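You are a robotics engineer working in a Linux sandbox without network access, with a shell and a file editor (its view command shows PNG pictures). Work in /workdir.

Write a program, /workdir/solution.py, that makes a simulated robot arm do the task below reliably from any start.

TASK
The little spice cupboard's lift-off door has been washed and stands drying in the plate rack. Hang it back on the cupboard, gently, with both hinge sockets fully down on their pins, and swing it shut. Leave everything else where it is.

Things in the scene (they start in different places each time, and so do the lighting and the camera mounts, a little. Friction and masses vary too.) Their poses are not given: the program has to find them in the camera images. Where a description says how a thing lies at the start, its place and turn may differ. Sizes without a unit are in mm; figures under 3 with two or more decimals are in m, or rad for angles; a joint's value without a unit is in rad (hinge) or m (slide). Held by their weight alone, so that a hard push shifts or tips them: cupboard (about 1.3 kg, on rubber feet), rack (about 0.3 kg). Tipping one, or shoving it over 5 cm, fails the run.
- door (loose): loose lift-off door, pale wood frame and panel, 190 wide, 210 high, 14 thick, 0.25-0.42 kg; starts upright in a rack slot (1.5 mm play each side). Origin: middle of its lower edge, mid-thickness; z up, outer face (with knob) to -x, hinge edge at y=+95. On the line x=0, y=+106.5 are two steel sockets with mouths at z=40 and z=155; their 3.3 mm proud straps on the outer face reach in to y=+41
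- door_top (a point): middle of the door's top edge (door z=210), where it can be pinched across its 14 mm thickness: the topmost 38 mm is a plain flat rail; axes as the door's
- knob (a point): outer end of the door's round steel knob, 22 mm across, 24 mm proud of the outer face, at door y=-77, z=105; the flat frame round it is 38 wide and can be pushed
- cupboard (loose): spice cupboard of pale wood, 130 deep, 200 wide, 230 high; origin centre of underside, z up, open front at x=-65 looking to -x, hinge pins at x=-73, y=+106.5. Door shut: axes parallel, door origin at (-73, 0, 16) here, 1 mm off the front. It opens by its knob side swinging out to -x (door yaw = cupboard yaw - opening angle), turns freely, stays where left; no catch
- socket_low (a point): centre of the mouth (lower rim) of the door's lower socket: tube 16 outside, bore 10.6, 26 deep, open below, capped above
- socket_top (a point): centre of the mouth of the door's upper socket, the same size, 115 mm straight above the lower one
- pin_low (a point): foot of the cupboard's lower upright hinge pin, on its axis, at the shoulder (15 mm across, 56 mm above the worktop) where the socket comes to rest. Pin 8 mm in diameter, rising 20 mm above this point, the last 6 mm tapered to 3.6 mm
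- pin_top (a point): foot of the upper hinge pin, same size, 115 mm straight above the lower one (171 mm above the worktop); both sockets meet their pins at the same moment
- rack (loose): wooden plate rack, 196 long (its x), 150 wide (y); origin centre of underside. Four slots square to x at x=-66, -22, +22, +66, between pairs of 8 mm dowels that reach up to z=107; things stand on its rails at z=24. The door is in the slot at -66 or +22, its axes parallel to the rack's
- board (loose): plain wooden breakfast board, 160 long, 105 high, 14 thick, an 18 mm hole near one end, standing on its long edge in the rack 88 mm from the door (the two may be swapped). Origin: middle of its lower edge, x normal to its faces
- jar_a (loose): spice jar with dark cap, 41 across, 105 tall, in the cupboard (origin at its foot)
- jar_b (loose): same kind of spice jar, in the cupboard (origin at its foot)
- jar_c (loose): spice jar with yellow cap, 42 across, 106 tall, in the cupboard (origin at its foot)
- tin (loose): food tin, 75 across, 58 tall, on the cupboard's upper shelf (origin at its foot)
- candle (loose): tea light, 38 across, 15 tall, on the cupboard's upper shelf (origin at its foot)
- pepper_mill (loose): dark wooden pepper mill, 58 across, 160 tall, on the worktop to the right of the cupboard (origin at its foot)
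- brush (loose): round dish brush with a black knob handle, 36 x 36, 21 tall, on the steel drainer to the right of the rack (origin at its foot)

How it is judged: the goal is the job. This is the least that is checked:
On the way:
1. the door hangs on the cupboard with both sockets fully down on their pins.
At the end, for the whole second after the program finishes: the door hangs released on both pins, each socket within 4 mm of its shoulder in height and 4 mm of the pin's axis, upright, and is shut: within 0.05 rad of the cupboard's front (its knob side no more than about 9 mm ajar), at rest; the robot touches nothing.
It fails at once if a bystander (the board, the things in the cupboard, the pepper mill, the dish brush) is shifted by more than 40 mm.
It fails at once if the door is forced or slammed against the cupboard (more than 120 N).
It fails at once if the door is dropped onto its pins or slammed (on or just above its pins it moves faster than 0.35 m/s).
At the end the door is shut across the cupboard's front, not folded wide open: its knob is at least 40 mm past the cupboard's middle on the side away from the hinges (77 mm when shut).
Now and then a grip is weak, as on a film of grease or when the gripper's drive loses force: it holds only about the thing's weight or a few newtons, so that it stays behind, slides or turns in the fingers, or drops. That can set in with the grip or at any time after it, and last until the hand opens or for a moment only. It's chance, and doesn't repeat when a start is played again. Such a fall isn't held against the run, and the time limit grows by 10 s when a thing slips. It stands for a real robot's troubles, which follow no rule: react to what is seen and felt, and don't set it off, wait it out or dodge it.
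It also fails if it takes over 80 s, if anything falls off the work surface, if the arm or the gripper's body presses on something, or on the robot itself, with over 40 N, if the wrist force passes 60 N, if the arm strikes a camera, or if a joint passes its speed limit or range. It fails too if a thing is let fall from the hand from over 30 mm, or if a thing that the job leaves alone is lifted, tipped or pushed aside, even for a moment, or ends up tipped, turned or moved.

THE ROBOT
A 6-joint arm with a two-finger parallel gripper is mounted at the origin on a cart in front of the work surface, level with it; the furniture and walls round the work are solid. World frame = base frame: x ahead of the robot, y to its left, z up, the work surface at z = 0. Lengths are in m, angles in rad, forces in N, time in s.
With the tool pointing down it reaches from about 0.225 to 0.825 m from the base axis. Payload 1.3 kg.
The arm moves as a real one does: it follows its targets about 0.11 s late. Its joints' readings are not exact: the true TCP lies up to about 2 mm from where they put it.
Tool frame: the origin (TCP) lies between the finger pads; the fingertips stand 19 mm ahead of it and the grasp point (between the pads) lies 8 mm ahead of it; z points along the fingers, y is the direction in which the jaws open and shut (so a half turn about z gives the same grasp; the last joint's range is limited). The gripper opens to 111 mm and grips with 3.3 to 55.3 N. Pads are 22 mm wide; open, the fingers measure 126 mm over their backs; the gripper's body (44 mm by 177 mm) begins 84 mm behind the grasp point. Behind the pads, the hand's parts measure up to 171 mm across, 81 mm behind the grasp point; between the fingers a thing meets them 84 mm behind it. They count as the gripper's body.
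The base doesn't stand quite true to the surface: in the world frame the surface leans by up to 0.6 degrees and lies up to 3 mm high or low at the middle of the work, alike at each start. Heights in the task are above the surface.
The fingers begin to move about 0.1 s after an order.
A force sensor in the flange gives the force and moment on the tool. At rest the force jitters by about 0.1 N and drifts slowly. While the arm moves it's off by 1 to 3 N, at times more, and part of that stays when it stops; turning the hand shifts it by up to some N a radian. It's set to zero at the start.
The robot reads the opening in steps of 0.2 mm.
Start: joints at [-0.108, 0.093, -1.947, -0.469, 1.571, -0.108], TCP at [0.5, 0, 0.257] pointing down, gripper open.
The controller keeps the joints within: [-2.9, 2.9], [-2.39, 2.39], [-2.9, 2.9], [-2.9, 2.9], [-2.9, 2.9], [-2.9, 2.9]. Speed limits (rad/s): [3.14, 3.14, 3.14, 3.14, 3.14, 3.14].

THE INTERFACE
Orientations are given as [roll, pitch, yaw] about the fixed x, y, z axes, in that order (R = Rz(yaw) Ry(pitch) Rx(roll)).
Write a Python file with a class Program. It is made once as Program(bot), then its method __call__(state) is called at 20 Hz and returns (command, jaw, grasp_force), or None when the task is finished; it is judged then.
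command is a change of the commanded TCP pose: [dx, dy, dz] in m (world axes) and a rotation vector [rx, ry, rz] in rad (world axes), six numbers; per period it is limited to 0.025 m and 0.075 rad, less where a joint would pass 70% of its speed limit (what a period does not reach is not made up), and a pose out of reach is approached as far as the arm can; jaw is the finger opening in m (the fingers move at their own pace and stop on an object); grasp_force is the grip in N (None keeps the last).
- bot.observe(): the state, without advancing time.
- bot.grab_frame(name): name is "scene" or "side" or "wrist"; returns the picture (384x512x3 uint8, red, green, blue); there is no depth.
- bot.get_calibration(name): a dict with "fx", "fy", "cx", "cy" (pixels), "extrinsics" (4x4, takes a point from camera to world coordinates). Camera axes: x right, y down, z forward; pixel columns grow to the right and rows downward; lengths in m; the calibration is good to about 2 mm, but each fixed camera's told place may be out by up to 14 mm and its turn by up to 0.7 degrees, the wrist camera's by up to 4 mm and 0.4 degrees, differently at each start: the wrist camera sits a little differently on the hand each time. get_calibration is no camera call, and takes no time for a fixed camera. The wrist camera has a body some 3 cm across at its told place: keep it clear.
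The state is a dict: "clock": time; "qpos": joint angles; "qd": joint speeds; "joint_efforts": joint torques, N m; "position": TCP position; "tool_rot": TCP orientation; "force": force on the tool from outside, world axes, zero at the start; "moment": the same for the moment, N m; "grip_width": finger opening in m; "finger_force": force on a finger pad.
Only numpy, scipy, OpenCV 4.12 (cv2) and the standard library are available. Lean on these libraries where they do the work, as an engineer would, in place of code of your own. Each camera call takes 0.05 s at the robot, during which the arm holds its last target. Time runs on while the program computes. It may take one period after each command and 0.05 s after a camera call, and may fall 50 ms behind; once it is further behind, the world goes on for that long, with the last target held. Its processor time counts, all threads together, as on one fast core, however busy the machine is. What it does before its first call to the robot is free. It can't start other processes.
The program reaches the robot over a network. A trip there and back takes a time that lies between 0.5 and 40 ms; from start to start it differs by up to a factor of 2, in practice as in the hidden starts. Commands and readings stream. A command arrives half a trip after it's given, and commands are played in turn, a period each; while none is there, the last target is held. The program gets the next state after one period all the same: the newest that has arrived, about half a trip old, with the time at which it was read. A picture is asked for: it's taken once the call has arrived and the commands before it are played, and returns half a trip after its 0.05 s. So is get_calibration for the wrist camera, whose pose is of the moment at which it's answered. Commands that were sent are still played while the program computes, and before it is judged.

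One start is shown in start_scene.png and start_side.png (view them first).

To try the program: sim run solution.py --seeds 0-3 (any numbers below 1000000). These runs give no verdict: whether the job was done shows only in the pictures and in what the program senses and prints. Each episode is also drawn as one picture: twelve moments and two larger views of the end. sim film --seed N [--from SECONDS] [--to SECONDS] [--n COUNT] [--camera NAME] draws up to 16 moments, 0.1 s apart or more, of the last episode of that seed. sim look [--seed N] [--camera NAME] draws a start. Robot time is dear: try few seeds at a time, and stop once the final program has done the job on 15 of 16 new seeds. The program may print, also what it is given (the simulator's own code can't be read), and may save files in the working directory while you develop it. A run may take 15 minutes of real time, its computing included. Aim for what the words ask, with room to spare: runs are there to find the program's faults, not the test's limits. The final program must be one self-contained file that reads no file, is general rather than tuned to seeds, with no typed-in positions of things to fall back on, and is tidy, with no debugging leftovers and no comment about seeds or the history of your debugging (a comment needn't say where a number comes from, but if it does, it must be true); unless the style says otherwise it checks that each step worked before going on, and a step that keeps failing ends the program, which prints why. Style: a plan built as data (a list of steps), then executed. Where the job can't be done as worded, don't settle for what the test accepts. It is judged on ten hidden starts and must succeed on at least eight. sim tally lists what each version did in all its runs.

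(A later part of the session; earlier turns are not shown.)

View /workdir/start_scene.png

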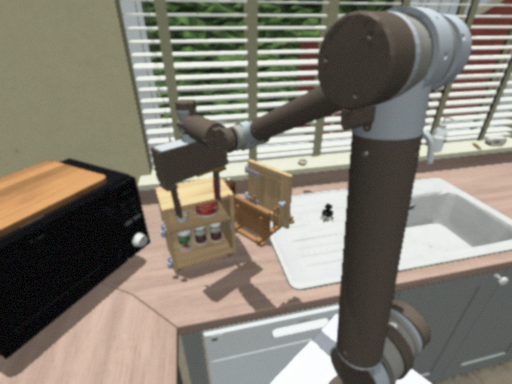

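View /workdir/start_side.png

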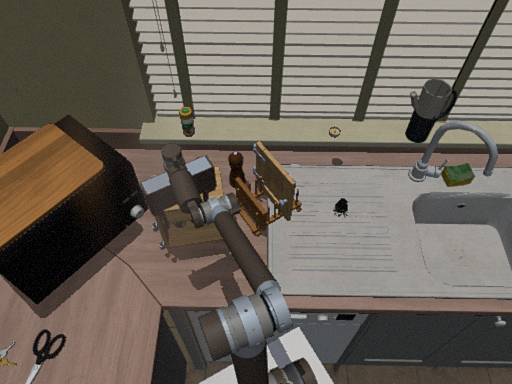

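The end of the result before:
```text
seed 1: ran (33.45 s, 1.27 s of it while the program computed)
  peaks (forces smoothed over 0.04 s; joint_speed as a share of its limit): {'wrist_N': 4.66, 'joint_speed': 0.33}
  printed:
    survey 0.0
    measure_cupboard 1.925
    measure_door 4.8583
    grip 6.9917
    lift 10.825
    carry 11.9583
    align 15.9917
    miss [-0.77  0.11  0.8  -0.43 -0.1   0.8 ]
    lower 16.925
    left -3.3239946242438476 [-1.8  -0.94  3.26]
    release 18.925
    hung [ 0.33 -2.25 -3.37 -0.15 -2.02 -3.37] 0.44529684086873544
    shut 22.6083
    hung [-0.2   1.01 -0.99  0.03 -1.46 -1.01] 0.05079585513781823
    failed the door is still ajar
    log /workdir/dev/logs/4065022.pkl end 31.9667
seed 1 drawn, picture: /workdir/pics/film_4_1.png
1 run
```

```bash
cd /workdir; python3 dev/show.py 4065022 v;  python3 dev/show.py 4065022 s 7.9 30 2
```

View /workdir/dev/t.png

View /workdir/pics/film_4_1.png

```text
0 1.9 agree [0.99 0.97 0.90] arm [ 0.00  0.00  0.00 -0.00  0.00 -0.00] door [ 3.86  3.04 -3.23 -0.31  0.16  1.05]
1 4.9 agree [0.96 0.88 1.00] arm [ 0.55 -0.58  0.06 -0.02  0.01 -0.02] door [ 4.93  2.59 -3.06 -0.33  0.06  1.06]
2 7.0 agree [0.95 0.98 0.97] arm [ 0.36  0.79 -0.04 -0.03  0.06 -0.01] door [ 4.56  2.27 -3.07 -0.44  0.24  1.04]
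3 8.4 agree [0.96 0.98 0.70] arm [ 0.70  0.87  0.37 -0.06  0.00  0.00] door [ 4.34  1.86 -3.43 -0.50  0.36  1.02]
4 9.7 agree [0.96 0.96 0.70] arm [ 0.48  0.64  0.87 -0.05 -0.01  0.07] door [ 4.34  1.86 -3.43 -0.50  0.36  1.02]
5 10.8 agree [0.92 0.94 0.00] arm [ 0.62  0.72  0.84 -0.07 -0.02  0.03] door [ 0.21  0.44  0.32 -0.58  0.23  0.01]
6 12.0 agree [0.98 0.98 0.00] arm [ 0.58  0.73  0.83 -0.07 -0.03  0.04] door [-0.02  0.02  0.28 -0.05  0.03 -0.02]
7 16.0 agree [1.00 0.73 0.00] arm [ 2.59 -0.57  0.94 -0.03  0.01 -0.12] door [ 0.06  0.23 -0.66 -0.26 -0.25 -0.06]
8 16.9 agree [0.98 0.78 0.00] arm [ 2.58 -0.65  0.65 -0.06  0.06 -0.09] door [ 0.06 -0.02  0.05  0.07  0.19  0.10]
9 22.6 agree [1.00 0.90 0.00] arm [ 0.24 -1.28 -0.29  0.03  0.03 -0.01] door [ 3.30 -1.84 -3.37  0.00 -0.26  1.49]
10 32.0 agree [0.99 0.90 0.00] arm [ 0.15 -1.26 -0.29  0.01  0.05 -0.01] door [-5.28 -2.47 -3.29  1.22  0.14 -2.91]
7.91 [ 515.0 -244.6  264.9] e [-0.8  1.9  3.2] [-0.9 -7.0 -1.7] F [-1.2 -0.5 -0.4] w44.0 ff0.0
8.01 [ 515.0 -244.6  264.9] e [-0.5 -0.2  0.6] [-0.1 -0.5 -1.4] F [-1.2 -0.3 -0.2] w44.0 ff0.0
8.11 [ 515.0 -244.6  264.9] e [ 0.1 -0.2  0.8] [-0.3 -0.9 -0.4] F [-1.1 -0.2 -0.2] w44.0 ff0.0
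8.21 [ 515.0 -244.6  264.9] e [ 0.0 -0.3  0.9] [-0.1 -0.8 -0.5] F [-1.3 -0.2 -0.4] w44.0 ff0.0
8.31 [ 515.0 -244.6  264.5] e [ 0.1 -0.2  1.3] [-0.2 -0.9 -0.4] F [-1.3 -0.2  0.0] w44.0 ff0.0
8.61 [ 515.0 -244.5  261.1] e [ 0.1 -0.4  4.8] [-0.7 -0.7 -0.3] F [-1.3 -0.3 -0.1] w44.0 ff0.0
8.71 [ 514.9 -244.4  254.2] e [ 0.4 -0.7 10.8] [-0.8 -0.2 -0.2] F [-1.6 -0.4 -0.5] w44.0 ff0.0
8.81 [ 514.8 -244.2  243.9] e [ 2.2 -2.0 19.0] [-5.4 -6.4 -0.2] F [-1.0 -0.4  0.8] w44.0 ff0.0
8.91 [ 514.6 -243.9  231.9] e [ 1.4 -1.7 21.1] [-3.7 -3.0 -0.2] F [-2.1 -0.8 -1.0] w44.0 ff0.0
9.01 [ 514.5 -243.6  219.9] e [ 0.8 -1.4 20.9] [-2.8 -0.6  0.0] F [-1.4 -0.5 -1.0] w44.0 ff0.0
9.11 [ 514.4 -243.4  209.9] e [ 0.7 -1.4 18.9] [-2.6 -0.0  0.1] F [-1.5 -0.9 -0.2] w44.0 ff0.0
9.21 [ 514.3 -243.3  203.4] e [ 0.4 -1.3 13.9] [-1.8  1.0  0.0] F [-1.1 -0.3  0.2] w44.0 ff0.0
9.31 [ 514.3 -243.2  200.2] e [ 0.2 -1.0  8.1] [-1.0  1.0  0.1] F [-1.0 -0.0 -0.7] w44.0 ff0.0
9.41 [ 514.3 -243.2  200.0] e [-0.0 -0.7  3.0] [-0.3  0.8  0.1] F [-1.3 -0.1 -0.9] w44.0 ff0.0
9.51 [ 514.3 -243.2  200.0] e [-0.1 -0.6  1.0] [-0.3  0.3 -0.2] F [-1.2 -0.6 -0.5] w44.0 ff0.0
9.61 [ 514.3 -243.2  200.0] e [ 0.1 -0.6  1.0] [-0.7 -0.7 -0.2] F [-1.1 -0.3 -0.1] w44.0 ff0.0
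9.79 [ 514.4 -243.4  200.3] e [-0.2 -0.3  0.4] [-0.3 -0.2 -1.3] F [-1.1 -0.5 -0.0] w44.0 ff0.0
9.89 [ 514.4 -243.5  200.5] e [-0.2 -0.2  0.3] [-0.2 -0.2 -1.8] F [-1.0 -0.5 -0.1] w44.0 ff0.0
9.99 [ 514.4 -243.5  200.5] e [-0.2 -0.2  0.2] [-0.1 -0.1 -1.7] F [-1.4 -0.4 -0.3] w44.0 ff0.0
10.09 [ 514.4 -243.5  200.5] e [-0.2 -0.2  0.3] [-0.2 -0.2 -1.5] F [-1.1 -0.3 -0.2] w44.0 ff0.0
10.19 [ 514.4 -243.5  200.5] e [-0.2 -0.2  0.2] [-0.2 -0.2 -1.2] F [-1.1 -0.3 -0.2] w44.0 ff0.0
10.29 [ 514.4 -243.5  200.5] e [-0.3 -0.2  0.3] [-0.2 -0.2 -0.9] F [-1.0 -0.5 -0.2] w44.0 ff0.0
10.39 [ 514.4 -243.5  200.5] e [-0.2 -0.2  0.3] [-0.2 -0.2 -0.8] F [-1.2 -0.4 -0.3] w36.6 ff0.0
10.49 [ 514.4 -243.5  200.5] e [-0.2 -0.2  0.3] [-0.2 -0.3 -0.7] F [-1.3 -0.4 -0.2] w21.6 ff0.0
10.59 [ 514.4 -243.5  200.5] e [-0.2 -0.1  0.3] [ 0.2 -0.4 -0.8] F [-1.2 -0.4 -0.5] w13.3 ff50.0
10.69 [ 514.4 -243.5  200.5] e [-0.2 -0.1  0.2] [ 0.2 -0.4 -0.8] F [-1.1 -0.5 -0.4] w13.3 ff50.0
10.88 [ 514.4 -243.5  201.2] e [-0.2 -0.1 -0.5] [ 0.4 -0.2 -0.6] F [-0.6 -0.6 -0.5] w13.3 ff50.0
10.97 [ 514.4 -243.5  203.3] e [-0.3  0.0 -2.6] [ 0.1  0.4 -0.2] F [-0.1 -0.9  0.1] w13.3 ff50.0
11.07 [ 514.5 -243.5  206.9] e [-0.6  0.3 -6.2] [ 0.8  2.4 -0.0] F [-0.2 -1.1  0.9] w13.3 ff50.0
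11.18 [ 514.5 -243.6  211.7] e [ -1.1   0.4 -11.0] [ 3.5  7.6 -1.0] F [-0.4 -1.2 -0.3] w13.3 ff50.0
11.28 [ 514.5 -243.6  216.0] e [ -2.8   1.1 -14.7] [ 7.1 16.3 -4.7] F [-1.0 -0.8 -4.1] w13.3 ff50.0
11.38 [ 514.5 -243.6  218.8] e [ -3.1   1.1 -12.9] [ 6.9 16.5 -3.3] F [-1.1 -0.6 -4.3] w13.3 ff50.0
11.47 [ 514.5 -243.7  220.3] e [-1.1  0.4 -6.6] [ 3.7  6.8 -1.9] F [-0.9 -1.3 -4.0] w13.3 ff50.0
11.57 [ 514.5 -243.7  220.5] e [-0.6  0.2 -2.5] [ 2.2  3.3 -1.2] F [-1.3 -0.8 -3.9] w13.3 ff50.0
11.68 [ 514.5 -243.7  220.5] e [-0.5  0.3 -0.9] [ 1.7  2.4 -0.8] F [-1.4 -1.1 -4.2] w13.3 ff50.0
11.78 [ 514.5 -243.7  220.5] e [-0.4  0.2 -0.4] [ 1.3  1.7 -0.6] F [-1.3 -0.6 -4.3] w13.3 ff50.0
11.88 [ 514.6 -243.7  221.0] e [-0.3  0.2 -0.7] [ 1.0  1.3 -0.4] F [-1.4 -0.8 -4.2] w13.3 ff50.0
12.06 [ 514.6 -243.7  225.3] e [-0.2  0.1 -4.5] [ 0.8  0.5 -0.2] F [-1.3 -0.8 -4.1] w13.3 ff50.0
12.16 [ 514.7 -243.7  233.8] e [ -0.5   0.2 -11.4] [ 1.3  1.7 -0.3] F [-1.1 -0.7 -4.8] w13.3 ff50.0
12.26 [ 514.8 -243.8  246.7] e [ -0.6   0.3 -18.4] [ 1.4  1.9 -0.3] F [-1.4 -0.1 -4.5] w13.3 ff50.0
12.36 [ 514.9 -243.9  261.7] e [ -0.4   0.3 -22.8] [1.1 0.9 0.1] F [-1.1 -0.7 -4.6] w13.3 ff50.0
12.46 [ 515.0 -243.9  276.7] e [  0.1   0.7 -23.7] [ 1.7 -0.9  1.0] F [-1.3  0.0 -3.6] w13.3 ff50.0
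12.56 [ 515.1 -244.0  291.7] e [  0.3   0.7 -23.4] [ 0.7 -1.8  1.4] F [-0.7 -0.4 -3.5] w13.3 ff50.0
12.66 [ 515.2 -244.1  306.7] e [  0.3   0.8 -23.4] [ 0.6 -1.8  1.5] F [-1.3 -0.6 -3.2] w13.3 ff50.0
12.76 [ 515.3 -244.1  321.7] e [  0.2   0.8 -23.5] [ 0.6 -1.7  1.5] F [-2.0 -0.7 -2.9] w13.3 ff50.0
12.86 [ 512.6 -242.6  334.2] e [  3.1  -0.8 -21.0] [  0.8  -1.4 -13.6] F [-1.3 -0.3 -4.2] w13.3 ff50.0
12.96 [ 504.9 -238.3  342.5] e [ 10.0  -4.7 -14.9] [  0.3  -1.8 -48.0] F [-0.3 -0.2 -2.8] w13.3 ff50.0
13.06 [ 492.2 -231.2  346.5] e [18.0 -8.9 -7.7] [  0.4  -1.8 -88.3] F [-0.7 -0.4 -3.5] w13.3 ff50.0
13.16 [ 475.5 -221.9  347.0] e [ 27.3 -14.0   2.4] [  -3.0   -8.4 -125.4] F [-0.5 -0.6 -2.8] w13.3 ff50.0
13.26 [ 458.3 -212.3  347.2] e [ 31.0 -15.3   7.5] [  -4.1  -12.0 -140.0] F [ 0.8  0.5 -3.4] w13.3 ff50.0
13.36 [ 441.2 -202.7  347.4] e [ 30.4 -14.4   6.1] [  -1.0   -4.7 -142.2] F [ 0.3  0.2 -4.1] w13.3 ff50.0
13.46 [ 424.1 -193.1  347.6] e [ 30.6 -13.9   6.4] [  -1.0   -5.1 -140.9] F [ 0.2 -0.6 -3.5] w13.3 ff50.0
13.56 [ 412.9 -179.7  347.7] e [ 24.8 -17.4   6.9] [  -2.0   -6.1 -138.6] F [ 0.3  0.1 -2.8] w13.3 ff50.0
13.66 [ 409.6 -161.0  347.8] e [ 12.6 -26.5   7.3] [  -5.0   -7.5 -139.8] F [ 1.0  0.2 -3.4] w13.3 ff50.0
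13.76 [ 414.5 -137.0  347.9] e [ -0.3 -36.2   8.0] [  -7.4  -11.5 -142.2] F [ 0.9  0.6 -3.4] w13.3 ff50.0
13.86 [ 425.3 -109.1  348.0] e [-11.4 -44.2   8.5] [  -9.4  -13.5 -143.1] F [ 0.6  0.7 -4.9] w13.3 ff50.0
13.96 [436.2 -81.2 348.0] e [-14.9 -46.3   8.4] [  -6.5  -15.2 -142.8] F [ 1.3  2.7 -3.0] w13.3 ff50.0
14.06 [447.2 -53.2 348.1] e [-17.8 -45.4   8.2] [  -5.0  -15.5 -141.7] F [ 1.4  1.8 -2.8] w13.3 ff50.0
14.16 [458.0 -25.7 347.8] e [-20.0 -44.2   5.9] [  -2.0   -8.7 -139.8] F [ 1.9  3.5 -2.8] w13.3 ff50.0
14.26 [466.6  -4.6 343.0] e [-18.3 -37.5  10.8] [  -1.0   -8.0 -118.3] F [ 1.0  2.3 -2.0] w13.3 ff50.0
14.36 [472.7   8.5 332.5] e [-14.1 -23.3  20.0] [ -0.5 -10.4 -75.3] F [ 1.2  3.5 -2.6] w13.3 ff50.0
14.46 [476.1  13.6 316.3] e [-9.1 -4.8 30.2] [ 18.4 -13.0 -21.9] F [ 1.4  7.3 -4.7] w13.3 ff50.0
14.56 [477.8  13.4 296.4] e [-2.7  3.4 43.1] [  9.0 -26.1  13.2] F [ 2.2  5.1 -1.9] w13.3 ff50.0
14.66 [479.4  13.3 276.5] e [-1.6  7.5 44.6] [ 13.4 -23.0  23.6] F [ 2.3  4.6 -3.3] w13.3 ff50.0
14.76 [481.1  13.1 256.5] e [-1.2  7.1 44.3] [  9.8 -20.8  25.1] F [ 2.3  4.7 -3.6] w13.3 ff50.0
14.86 [482.6  13.0 238.7] e [-0.5  4.7 42.4] [ -1.4 -20.4  25.0] F [ 1.8  3.5 -2.4] w13.3 ff50.0
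14.96 [483.6  12.9 226.6] e [ 0.4  4.7 34.7] [  0.5 -19.0  24.4] F [ 1.5  3.5 -4.2] w13.3 ff50.0
15.06 [484.2  12.8 220.2] e [ 1.1  4.6 25.2] [  0.3 -17.2  24.4] F [ 2.0  4.7 -3.9] w13.3 ff50.0
15.16 [484.3  12.8 219.1] e [ 2.1  4.5 16.2] [  0.2 -17.6  24.4] F [ 1.5  4.2 -3.9] w13.3 ff50.0
15.26 [484.3  12.8 219.1] e [2.0 4.5 9.4] [  0.6 -14.2  19.1] F [ 1.9  4.6 -4.3] w13.3 ff50.0
15.36 [484.3  12.8 219.1] e [1.3 4.3 5.6] [ 0.5 -9.1 15.4] F [ 2.0  3.9 -3.7] w13.3 ff50.0
15.46 [484.3  12.8 219.1] e [0.9 3.4 3.7] [ 0.7 -6.2 11.2] F [ 1.8  4.1 -3.4] w13.3 ff50.0
15.56 [484.3  12.8 219.1] e [0.5 1.9 2.2] [-0.2 -3.2  7.0] F [ 1.7  3.9 -3.7] w13.3 ff50.0
15.66 [484.3  12.8 219.1] e [0.3 1.0 1.4] [ 0.1 -1.7  4.0] F [ 1.6  4.3 -3.8] w13.3 ff50.0
15.76 [484.3  12.8 219.1] e [0.2 0.4 1.0] [ 0.2 -0.9  2.0] F [ 1.6  4.5 -3.9] w13.3 ff50.0
15.86 [484.3  12.8 219.1] e [0.1 0.1 0.7] [ 0.2 -0.4  0.8] F [ 1.4  4.4 -3.8] w13.3 ff50.0
16.04 [485.8  12.4 219.1] e [-1.5  0.2  0.5] [-0.4 -0.2  0.1] F [ 1.3  4.3 -3.9] w13.3 ff50.0
16.14 [490.5  11.3 219.4] e [-6.1  1.2 -0.2] [-1.4  0.3  0.0] F [ 1.3  4.1 -3.5] w13.3 ff50.0
16.24 [497.9   9.6 219.8] e [-13.1   2.5  -3.4] [-2.6  6.2 -0.5] F [ 0.7  4.9 -4.1] w13.3 ff50.0
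16.34 [505.1   7.9 220.1] e [-14.2   2.7  -3.3] [-3.6  4.5 -0.4] F [ 1.1  4.0 -3.7] w13.3 ff50.0
16.44 [509.5   6.8 220.3] e [-9.6  2.0 -1.1] [-2.7  0.3 -0.4] F [ 1.8  4.4 -3.4] w13.3 ff50.0
16.54 [510.8   6.5 220.4] e [-4.6  0.7 -0.6] [-1.7  0.5 -0.6] F [ 1.5  4.0 -3.7] w13.3 ff50.0
16.64 [510.8   6.5 220.4] e [-1.2  0.0 -0.1] [-0.6  0.4 -0.5] F [ 2.2  4.1 -3.5] w13.3 ff50.0
16.74 [510.8   6.5 220.4] e [-0.3 -0.1  0.1] [-0.2  0.4 -0.3] F [ 1.6  4.3 -3.5] w13.3 ff50.0
16.84 [510.8   6.5 220.2] e [-0.2 -0.0  0.4] [-0.1  0.5 -0.2] F [ 1.5  4.0 -3.8] w13.3 ff50.0
17.02 [510.8   6.5 218.5] e [-0.1 -0.1  2.2] [-0.1  0.2 -0.2] F [ 1.2  4.1 -3.7] w13.3 ff50.0
17.12 [510.7   6.5 216.0] e [ 0.1 -0.0  4.4] [ 0.1  0.5 -0.1] F [ 1.6  4.4 -3.2] w13.3 ff50.0
17.23 [510.7   6.6 213.5] e [ 1.0 -0.2  5.7] [ 0.0 -0.1 -0.1] F [ 1.4  4.5 -4.6] w13.3 ff50.0
17.32 [510.7   6.6 211.0] e [ 3.1 -0.4  8.1] [-0.7 -7.4 -0.2] F [ 2.1  3.9 -3.5] w13.3 ff50.0
17.43 [510.7   6.6 208.5] e [ 1.9 -0.3  6.7] [-0.3 -3.7 -0.2] F [ 1.5  3.9 -4.2] w13.3 ff50.0
17.52 [510.7   6.6 206.0] e [ 1.0 -0.2  5.6] [-0.2 -1.6 -0.2] F [ 2.0  4.0 -3.5] w13.3 ff50.0
17.62 [510.6   6.6 203.5] e [ 0.7 -0.2  5.3] [-0.2 -1.2  0.2] F [ 1.3  4.3 -3.2] w13.3 ff50.0
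17.73 [510.6   6.6 201.0] e [ 0.2 -0.3  4.8] [-0.6  0.0  0.1] F [ 1.7  4.8 -3.6] w13.3 ff50.0
17.82 [510.6   6.6 198.8] e [ 0.1 -0.3  4.3] [-0.4  0.1  0.2] F [ 1.6  4.3 -3.4] w13.3 ff50.0
17.93 [510.6   6.6 197.5] e [ 0.0 -0.2  3.2] [-0.4  0.2  0.1] F [ 1.6  4.1 -3.5] w13.3 ff50.0
18.02 [510.6   6.6 196.3] e [-0.0 -0.2  2.5] [-0.3  0.3  0.2] F [ 1.5  4.1 -3.6] w13.3 ff50.0
18.12 [510.6   6.6 195.1] e [ 0.0 -0.2  2.5] [-0.2  0.0  0.2] F [ 1.5  3.8 -3.3] w13.3 ff50.0
18.23 [510.6   6.7 193.9] e [ 0.0 -0.2  2.5] [-0.2 -0.1  0.1] F [ 1.3  3.6 -3.1] w13.3 ff50.0
18.32 [510.6   6.7 192.7] e [ 0.0 -0.2  2.5] [-0.2 -0.1  0.1] F [ 1.5  3.7 -3.2] w13.3 ff50.0
18.43 [510.5   6.7 191.5] e [ 0.0 -0.2  2.5] [-0.1 -0.1  0.1] F [ 1.3  3.9 -3.2] w13.3 ff50.0
18.52 [510.5   6.7 190.3] e [ 0.0 -0.4  2.5] [-0.9 -0.2  0.4] F [ 0.7  3.6 -2.3] w13.3 ff50.0
18.62 [510.5   6.7 189.8] e [ 0.4 -1.2  2.6] [ 0.2 -2.1 -0.1] F [-0.3  3.2 -0.8] w13.3 ff50.0
18.73 [510.5   6.7 190.2] e [ 0.5 -2.0  1.6] [ 3.1 -2.9 -1.9] F [-1.1  3.0  1.0] w13.3 ff50.1
18.82 [510.5   6.7 191.5] e [ 0.6 -2.3  0.0] [ 5.9 -3.1 -3.5] F [-1.3  3.4  1.6] w13.3 ff50.1
18.93 [510.5   6.7 191.8] e [ 0.5 -2.2 -0.2] [ 3.9 -3.0 -4.0] F [-1.7  3.0  1.8] w13.3 ff50.1
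19.02 [510.5   6.7 191.8] e [ 0.2 -2.7 -0.4] [-2.0 -1.4 -7.3] F [-0.1  3.8 -0.4] w13.7 ff19.9
19.12 [510.5   6.7 191.8] e [ 0.3 -1.4 -0.3] [ 0.1 -1.4 -6.9] F [ 1.3  3.6 -0.4] w21.2 ff0.0
19.23 [510.5   6.7 191.8] e [-0.2 -0.7 -0.8] [-2.0  1.2 -3.4] F [ 2.1  3.8 -0.4] w33.3 ff0.0
19.32 [510.5   6.7 191.8] e [-0.3 -0.2 -0.9] [-1.2  2.0 -1.7] F [ 2.1  3.8 -0.5] w35.8 ff0.0
19.43 [510.5   6.7 191.8] e [-0.4  0.1 -0.9] [-0.8  2.1 -0.7] F [ 2.2  3.9 -0.3] w36.0 ff0.0
19.52 [510.5   6.7 193.9] e [-0.5  0.2 -3.2] [-0.4  2.8 -0.2] F [ 2.0  3.5 -0.6] w36.0 ff0.0
19.62 [510.5   6.7 200.4] e [ -1.1   0.3 -10.0] [0.1 5.7 0.1] F [ 1.8  3.8 -0.3] w36.0 ff0.0
19.73 [510.5   6.7 211.1] e [ -2.1   0.5 -18.5] [ 0.7 10.3  0.3] F [ 1.5  4.1 -1.4] w36.0 ff0.0
19.82 [510.5   6.7 225.5] e [ -1.0   0.3 -23.2] [0.2 6.0 0.4] F [ 2.7  3.5 -0.7] w36.0 ff0.0
19.93 [510.5   6.7 240.5] e [ -0.6   0.4 -25.4] [0.3 4.3 0.4] F [ 1.7  3.7 -1.5] w36.0 ff0.0
20.02 [510.5   6.7 255.4] e [ -0.3   0.4 -25.3] [0.2 3.0 0.4] F [ 1.5  4.2 -1.0] w36.0 ff0.0
20.12 [510.5   6.7 266.8] e [ -0.3   0.3 -21.7] [0.1 2.4 0.4] F [ 1.2  4.7 -0.2] w36.0 ff0.0
20.23 [510.5   6.7 273.9] e [  0.0   0.3 -14.9] [-0.0  0.7  0.4] F [2.0 5.0 0.1] w36.0 ff0.0
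20.32 [510.5   6.7 276.8] e [-0.0  0.3 -7.8] [-0.1  0.4  0.4] F [ 2.0  4.0 -0.4] w36.0 ff0.0
20.43 [510.4   6.7 277.0] e [ 0.1  0.3 -2.2] [-0.5  1.2  3.4] F [ 2.5  4.5 -0.9] w36.0 ff0.0
20.52 [509.6   6.8 278.4] e [ 0.7  0.2 -1.9] [-3.5  9.3 27.7] F [ 2.1  4.0 -0.4] w36.0 ff0.0
20.62 [508.0   7.1 281.2] e [ 2.0  0.4 -3.5] [-8.0 22.8 64.6] F [ 1.7  3.0 -1.0] w28.5 ff0.0
20.73 [505.6   7.4 285.4] e [ 5.4  1.0 -2.5] [-14.1  28.6 105.2] F [2.0 3.4 0.0] w13.5 ff0.0
20.82 [502.8   7.9 290.3] e [ 6.4  1.3 -3.7] [-18.3  37.2 133.7] F [ 1.5  3.4 -0.4] w2.0 ff0.0
20.93 [500.0   8.3 295.2] e [ 6.7  1.3 -3.9] [-19.9  39.4 142.3] F [ 1.7  2.6 -0.3] w0.4 ff0.0
21.02 [497.2   8.7 300.1] e [ 6.7  1.3 -3.8] [-20.4  39.6 143.8] F [ 1.5  2.9 -0.2] w0.4 ff0.0
21.12 [494.4   9.1 305.1] e [ 6.6  1.3 -3.7] [-20.5  39.6 143.6] F [1.2 2.8 0.1] w0.4 ff0.0
21.23 [491.6   9.6 310.0] e [ 6.6  1.3 -3.6] [-20.5  39.5 143.1] F [ 0.2  1.7 -0.9] w0.4 ff0.0
21.32 [488.8  10.0 314.9] e [ 6.5  1.3 -3.5] [-20.1  39.5 142.4] F [ 0.5  1.5 -0.3] w0.4 ff0.0
21.43 [486.0  10.4 319.8] e [ 6.5  0.9 -3.4] [-18.5  39.1 140.8] F [0.4 1.2 0.2] w0.4 ff0.0
21.52 [483.2  10.9 324.7] e [ 6.5 -0.4 -3.3] [-18.5  39.1 137.6] F [-0.5  0.8  0.0] w0.4 ff0.0
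21.62 [480.3  11.3 329.6] e [ 6.4 -0.8 -3.2] [-17.9  39.0 135.7] F [-1.0 -0.1 -0.4] w0.4 ff0.0
21.73 [477.7  11.7 334.2] e [ 6.2 -0.9 -2.8] [-16.6  37.1 129.2] F [-0.8 -0.4  1.5] w0.4 ff0.0
21.82 [475.9  12.0 337.5] e [ 5.3 -0.8 -1.1] [-12.2  28.0 100.9] F [-1.4  0.4  1.3] w0.4 ff0.0
21.93 [474.8  12.1 339.3] e [ 4.0 -0.6  1.3] [-6.4 15.4 62.9] F [-2.2 -0.2 -0.2] w0.4 ff0.0
22.02 [474.6  12.2 339.7] e [ 2.6 -0.1  3.6] [-0.4  2.4 23.9] F [-2.1  0.1  0.2] w0.4 ff0.0
22.12 [474.6  12.2 339.7] e [1.8 1.1 4.8] [ 6.4 -5.7  4.4] F [-2.0  0.1  0.1] w0.4 ff0.0
22.23 [474.6  12.2 339.7] e [1.0 1.9 3.2] [ 8.3 -4.3  1.5] F [-1.7 -0.3  0.2] w0.4 ff0.0
22.32 [474.6  12.2 339.7] e [0.6 1.4 2.4] [ 6.1 -3.4  0.3] F [-2.1  0.1  0.2] w0.4 ff0.0
22.43 [474.6  12.2 339.7] e [0.2 1.1 1.8] [ 4.3 -2.4 -0.3] F [-2.0  0.0  0.2] w0.4 ff0.0
22.52 [474.5  12.1 339.6] e [0.1 0.9 1.7] [ 3.4 -3.0 -3.4] F [-2.2 -0.1  0.7] w0.4 ff0.0
22.77 [474.2  11.2 338.1] e [0.3 1.5 2.8] [  4.6 -10.2 -25.7] F [-2.1  0.2  0.8] w0.4 ff0.0
22.87 [473.5   9.5 335.3] e [1.0 3.6 5.7] [  8.2 -25.5 -59.5] F [-1.7  0.4  0.9] w0.4 ff0.0
22.97 [472.5   6.8 330.9] e [0.7 6.8 7.5] [ 13.7 -37.3 -94.6] F [-1.5  0.6  0.8] w0.4 ff0.0
23.07 [471.4   3.8 325.9] e [-0.2  9.0  8.4] [  17.2  -45.6 -119.8] F [-1.4  0.6  0.9] w0.4 ff0.0
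23.17 [470.2   0.7 320.9] e [-1.5  8.2  6.5] [  13.2  -42.7 -130.0] F [-0.6  0.2  0.0] w0.4 ff0.0
23.27 [469.0  -2.4 315.9] e [-1.5  6.8  6.8] [   6.2  -43.8 -132.4] F [-0.9  0.8  0.4] w0.4 ff0.0
23.37 [467.9  -5.4 310.8] e [-1.5  6.9  6.7] [   6.5  -43.6 -131.0] F [-0.7  0.6  0.6] w0.4 ff0.0
23.47 [466.7  -8.5 305.8] e [-1.5  6.9  6.8] [   6.2  -43.7 -129.5] F [0.3 1.0 0.7] w0.4 ff0.0
23.57 [465.5 -11.5 300.8] e [-1.5  6.9  6.8] [   5.9  -43.7 -127.9] F [-0.4  1.7  0.4] w0.4 ff0.0
23.67 [464.4 -14.6 295.7] e [-1.5  7.0  6.8] [   6.1  -43.7 -126.3] F [0.0 1.6 0.9] w0.4 ff0.0
23.77 [463.2 -17.7 290.7] e [-1.4  7.3  6.8] [   7.6  -43.8 -124.6] F [1.4 2.2 0.4] w0.4 ff0.0
23.87 [462.0 -20.7 285.7] e [-1.4  7.3  6.9] [   7.8  -43.9 -123.6] F [ 0.9  3.0 -0.0] w0.4 ff0.0
23.97 [460.9 -23.7 280.5] e [-1.3  7.2  7.0] [   7.9  -43.4 -121.9] F [2.1 4.1 0.7] w0.4 ff0.0
24.07 [460.0 -26.0 273.8] e [-1.6  6.5  8.8] [   5.2  -36.8 -101.3] F [ 1.3  3.8 -0.2] w0.4 ff0.0
24.17 [459.5 -27.5 265.1] e [-1.9  5.2 12.0] [  0.5 -25.9 -66.0] F [1.6 4.2 0.7] w0.4 ff0.0
24.27 [459.3 -28.0 254.3] e [-1.7  3.8 16.3] [ -4.6 -13.7 -27.0] F [2.4 4.0 0.1] w0.4 ff0.0
24.37 [459.3 -28.0 242.3] e [ 0.0  2.4 22.0] [-8.6 -9.2  2.5] F [2.2 4.2 0.1] w0.4 ff0.0
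24.47 [459.3 -28.0 232.7] e [-0.0  2.6 19.6] [-4.5 -4.0 10.6] F [ 2.3  4.0 -0.3] w0.4 ff0.0
24.57 [459.3 -28.0 226.5] e [-0.2  2.2 14.5] [-4.6 -2.1 12.1] F [ 1.4  4.1 -0.5] w0.4 ff0.0
24.67 [459.3 -28.0 223.8] e [-0.2  2.1  8.7] [-3.7 -1.5 11.7] F [ 1.8  4.8 -0.6] w0.4 ff0.0
24.77 [459.4 -28.1 223.7] e [-0.3  1.6  3.4] [-2.5 -0.8  8.4] F [ 2.5  4.2 -0.8] w0.4 ff0.0
24.87 [460.3 -28.7 223.7] e [-1.1  1.6  1.4] [-1.7 -0.8  5.3] F [ 1.8  4.2 -0.2] w0.4 ff0.0
24.97 [462.2 -30.0 223.6] e [-2.6  2.1  0.9] [-1.1 -0.7  3.2] F [ 2.0  4.2 -0.5] w0.4 ff0.0
25.07 [465.1 -31.9 223.6] e [-5.4  3.1 -0.8] [-0.1  3.0  0.2] F [ 2.1  4.1 -0.1] w0.4 ff0.0
25.17 [468.4 -34.1 223.6] e [-8.0  4.0 -2.8] [ 1.0  7.5 -7.5] F [ 1.8  4.5 -0.4] w0.4 ff0.0
25.27 [471.6 -36.5 223.5] e [-7.1  3.9 -1.5] [  0.3   4.0 -17.8] F [ 2.1  4.3 -0.1] w0.4 ff0.0
25.37 [474.9 -38.8 223.5] e [-6.1  3.8 -0.5] [ -0.2   1.4 -28.8] F [ 1.7  4.4 -0.6] w0.4 ff0.0
25.47 [478.2 -41.1 223.5] e [-5.5  3.7  0.1] [ -0.5  -0.5 -36.6] F [ 1.5  4.2 -0.3] w0.4 ff0.0
25.57 [481.5 -43.3 223.4] e [-5.2  3.6  0.5] [ -0.5  -1.1 -38.8] F [ 1.7  4.7 -0.4] w0.4 ff0.0
25.67 [484.8 -45.5 223.4] e [-5.4  3.5  0.5] [ -0.4  -0.5 -39.1] F [ 2.1  4.7 -0.5] w0.4 ff0.0
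25.77 [488.3 -47.6 223.4] e [-5.5  3.4  0.5] [ -0.3  -0.2 -38.9] F [ 1.4  5.2 -0.7] w0.4 ff0.0
25.87 [491.7 -49.5 223.3] e [-5.5  3.3  0.5] [ -0.3  -0.1 -38.9] F [ 1.7  5.3 -0.6] w0.4 ff0.0
25.97 [495.2 -51.5 223.3] e [-5.6  3.1  0.5] [ -0.3   0.0 -38.9] F [ 1.9  5.1 -0.2] w0.4 ff0.0
26.07 [498.8 -53.3 223.2] e [-5.7  3.0  0.5] [ -0.2   0.1 -38.8] F [ 2.3  4.9 -0.2] w0.4 ff0.0
26.17 [502.4 -55.0 223.2] e [-5.8  2.9  0.6] [ -0.2   0.1 -38.8] F [ 1.5  5.6 -0.6] w0.4 ff0.0
26.27 [506.0 -56.7 223.2] e [-5.8  2.8  0.6] [ -0.2   0.1 -38.7] F [ 2.0  4.9 -0.5] w0.4 ff0.0
26.37 [509.7 -58.2 223.1] e [-5.9  2.6  0.5] [ -0.1   0.1 -38.7] F [ 1.2  5.6 -0.6] w0.4 ff0.0
26.47 [513.4 -59.7 223.1] e [-6.0  2.5  0.6] [ -0.1   0.1 -38.7] F [ 1.3  6.0 -1.0] w0.4 ff0.0
26.57 [517.2 -61.1 223.1] e [-6.0  2.4  0.5] [ -0.0   0.2 -38.7] F [ 1.4  5.9 -0.9] w0.4 ff0.0
26.67 [520.9 -62.4 223.0] e [-6.0  2.2  0.5] [ -0.0   0.2 -38.2] F [ 1.2  5.8 -0.4] w0.4 ff0.0
26.77 [523.7 -63.3 223.0] e [-5.1  1.8  0.5] [  0.0   0.2 -32.2] F [1.2 5.5 0.3] w0.4 ff0.0
26.87 [525.4 -63.8 223.0] e [-3.5  1.2  0.4] [  0.1   0.2 -22.3] F [ 1.3  5.8 -0.3] w0.4 ff0.0
26.97 [526.1 -64.1 223.0] e [-1.8  0.6  0.5] [  0.2   0.1 -11.4] F [ 1.1  6.0 -0.5] w0.4 ff0.0
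27.07 [526.2 -64.1 223.0] e [-0.5  0.2  0.4] [ 0.3  0.0 -3.6] F [ 1.3  6.1 -0.2] w0.4 ff0.0
27.17 [526.8 -64.3 223.0] e [-0.8  0.3  0.4] [ 0.3  0.1 -5.2] F [ 1.3  5.9 -0.3] w0.4 ff0.0
27.27 [527.8 -64.5 223.0] e [-1.4  0.5  0.5] [ 0.2  0.1 -9.0] F [ 1.1  5.9 -0.6] w0.4 ff0.0
27.37 [528.7 -64.8 222.9] e [-1.6  0.5  0.5] [ -0.0   0.1 -10.3] F [ 1.0  6.0 -0.5] w0.4 ff0.0
27.47 [529.7 -65.1 222.9] e [-1.6  0.5  0.5] [ -0.2   0.1 -10.5] F [ 0.9  6.0 -0.8] w0.4 ff0.0
27.57 [530.7 -65.3 222.9] e [-1.6  0.5  0.5] [ -0.4   0.1 -10.5] F [ 0.9  6.1 -0.5] w0.4 ff0.0
27.67 [531.6 -65.6 222.9] e [-1.6  0.5  0.5] [ -0.6   0.2 -10.4] F [ 1.2  5.9 -0.1] w0.4 ff0.0
27.77 [532.6 -65.8 222.9] e [-1.6  0.5  0.5] [ -0.8   0.2 -10.4] F [ 0.9  6.3 -0.3] w0.4 ff0.0
27.87 [533.6 -66.1 222.9] e [-1.5  0.5  0.5] [  0.3  -0.0 -10.8] F [ 0.9  6.4 -0.6] w0.4 ff0.0
27.97 [534.5 -66.4 222.9] e [-1.5  0.4  0.5] [  0.6  -0.1 -10.5] F [ 1.1  6.5 -0.5] w0.4 ff0.0
28.07 [534.8 -66.5 222.9] e [-0.9  0.2  0.5] [ 0.7 -0.1 -6.5] F [ 1.4  6.2 -0.3] w0.4 ff0.0
28.17 [534.8 -66.5 222.9] e [-0.2  0.1  0.5] [ 0.8 -0.2 -2.0] F [ 1.3  6.5 -0.5] w0.4 ff0.0
28.27 [534.8 -66.5 222.9] e [-0.0  0.0  0.5] [ 0.6 -0.2 -0.5] F [ 1.3  6.3 -0.4] w0.4 ff0.0
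28.37 [534.6 -66.4 222.9] e [ 0.2 -0.0  0.5] [ 0.6 -0.1 -0.2] F [ 1.4  6.2 -0.6] w0.4 ff0.0
28.47 [532.9 -66.2 222.9] e [ 1.9 -0.3  0.5] [ 0.6 -0.1 -0.2] F [ 1.4  6.3 -0.5] w0.4 ff0.0
28.57 [529.5 -65.7 222.9] e [ 5.3 -0.7  0.4] [ 0.6 -0.1 -0.1] F [ 1.4  6.1 -0.7] w0.4 ff0.0
28.67 [525.5 -65.2 226.8] e [ 8.8 -1.2 -3.7] [0.8 0.3 0.2] F [ 2.1  5.9 -0.4] w0.4 ff0.0
28.77 [522.4 -64.7 236.3] e [  7.5  -1.1 -13.3] [1.0 3.0 0.1] F [ 2.0  6.3 -0.5] w0.4 ff0.0
28.87 [521.0 -64.5 251.6] e [  4.8  -0.7 -21.7] [0.7 1.5 0.0] F [ 2.0  6.1 -0.0] w0.4 ff0.0
28.97 [520.9 -64.5 267.5] e [ -1.4   0.5 -29.8] [ 2.8 11.1  0.1] F [ 1.1  6.1 -1.6] w0.4 ff0.0
29.07 [520.9 -64.5 278.0] e [ -2.1   0.6 -24.4] [2.3 8.8 0.1] F [ 1.8  6.3 -0.9] w0.4 ff0.0
29.17 [520.9 -64.5 282.8] e [ -1.6   0.5 -14.5] [1.5 5.4 0.1] F [ 1.2  6.5 -0.0] w0.4 ff0.0
29.27 [520.8 -64.4 283.1] e [-1.5  0.3 -6.2] [1.0 5.7 3.2] F [ 1.1  6.0 -0.7] w0.4 ff0.0
29.37 [520.1 -63.1 284.0] e [-0.2 -1.0 -3.1] [-3.3  9.2 28.1] F [ 1.2  6.5 -0.3] w0.4 ff0.0
29.47 [518.6 -60.7 285.8] e [ 0.9 -3.3 -3.9] [-10.9  18.7  64.7] F [ 1.4  6.4 -1.0] w0.4 ff0.0
29.57 [516.4 -57.0 288.6] e [ 3.3 -5.9 -2.8] [-19.3  25.3 104.5] F [ 2.0  5.9 -1.3] w0.4 ff0.0
29.67 [513.8 -52.7 291.7] e [ 5.5 -8.4 -1.4] [-28.9  26.7 132.3] F [ 2.7  5.9 -0.3] w0.4 ff0.0
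29.77 [511.2 -48.4 294.9] e [ 5.5 -9.3 -1.9] [-30.8  29.6 139.9] F [ 0.9  5.4 -0.5] w0.4 ff0.0
29.87 [508.6 -44.1 298.1] e [  5.5 -10.2  -1.6] [-31.5  29.4 139.6] F [2.1 5.3 1.0] w0.4 ff0.0
29.97 [506.0 -39.8 301.3] e [  5.4 -11.2  -1.6] [-31.5  29.6 136.9] F [2.2 4.8 0.2] w0.4 ff0.0
```

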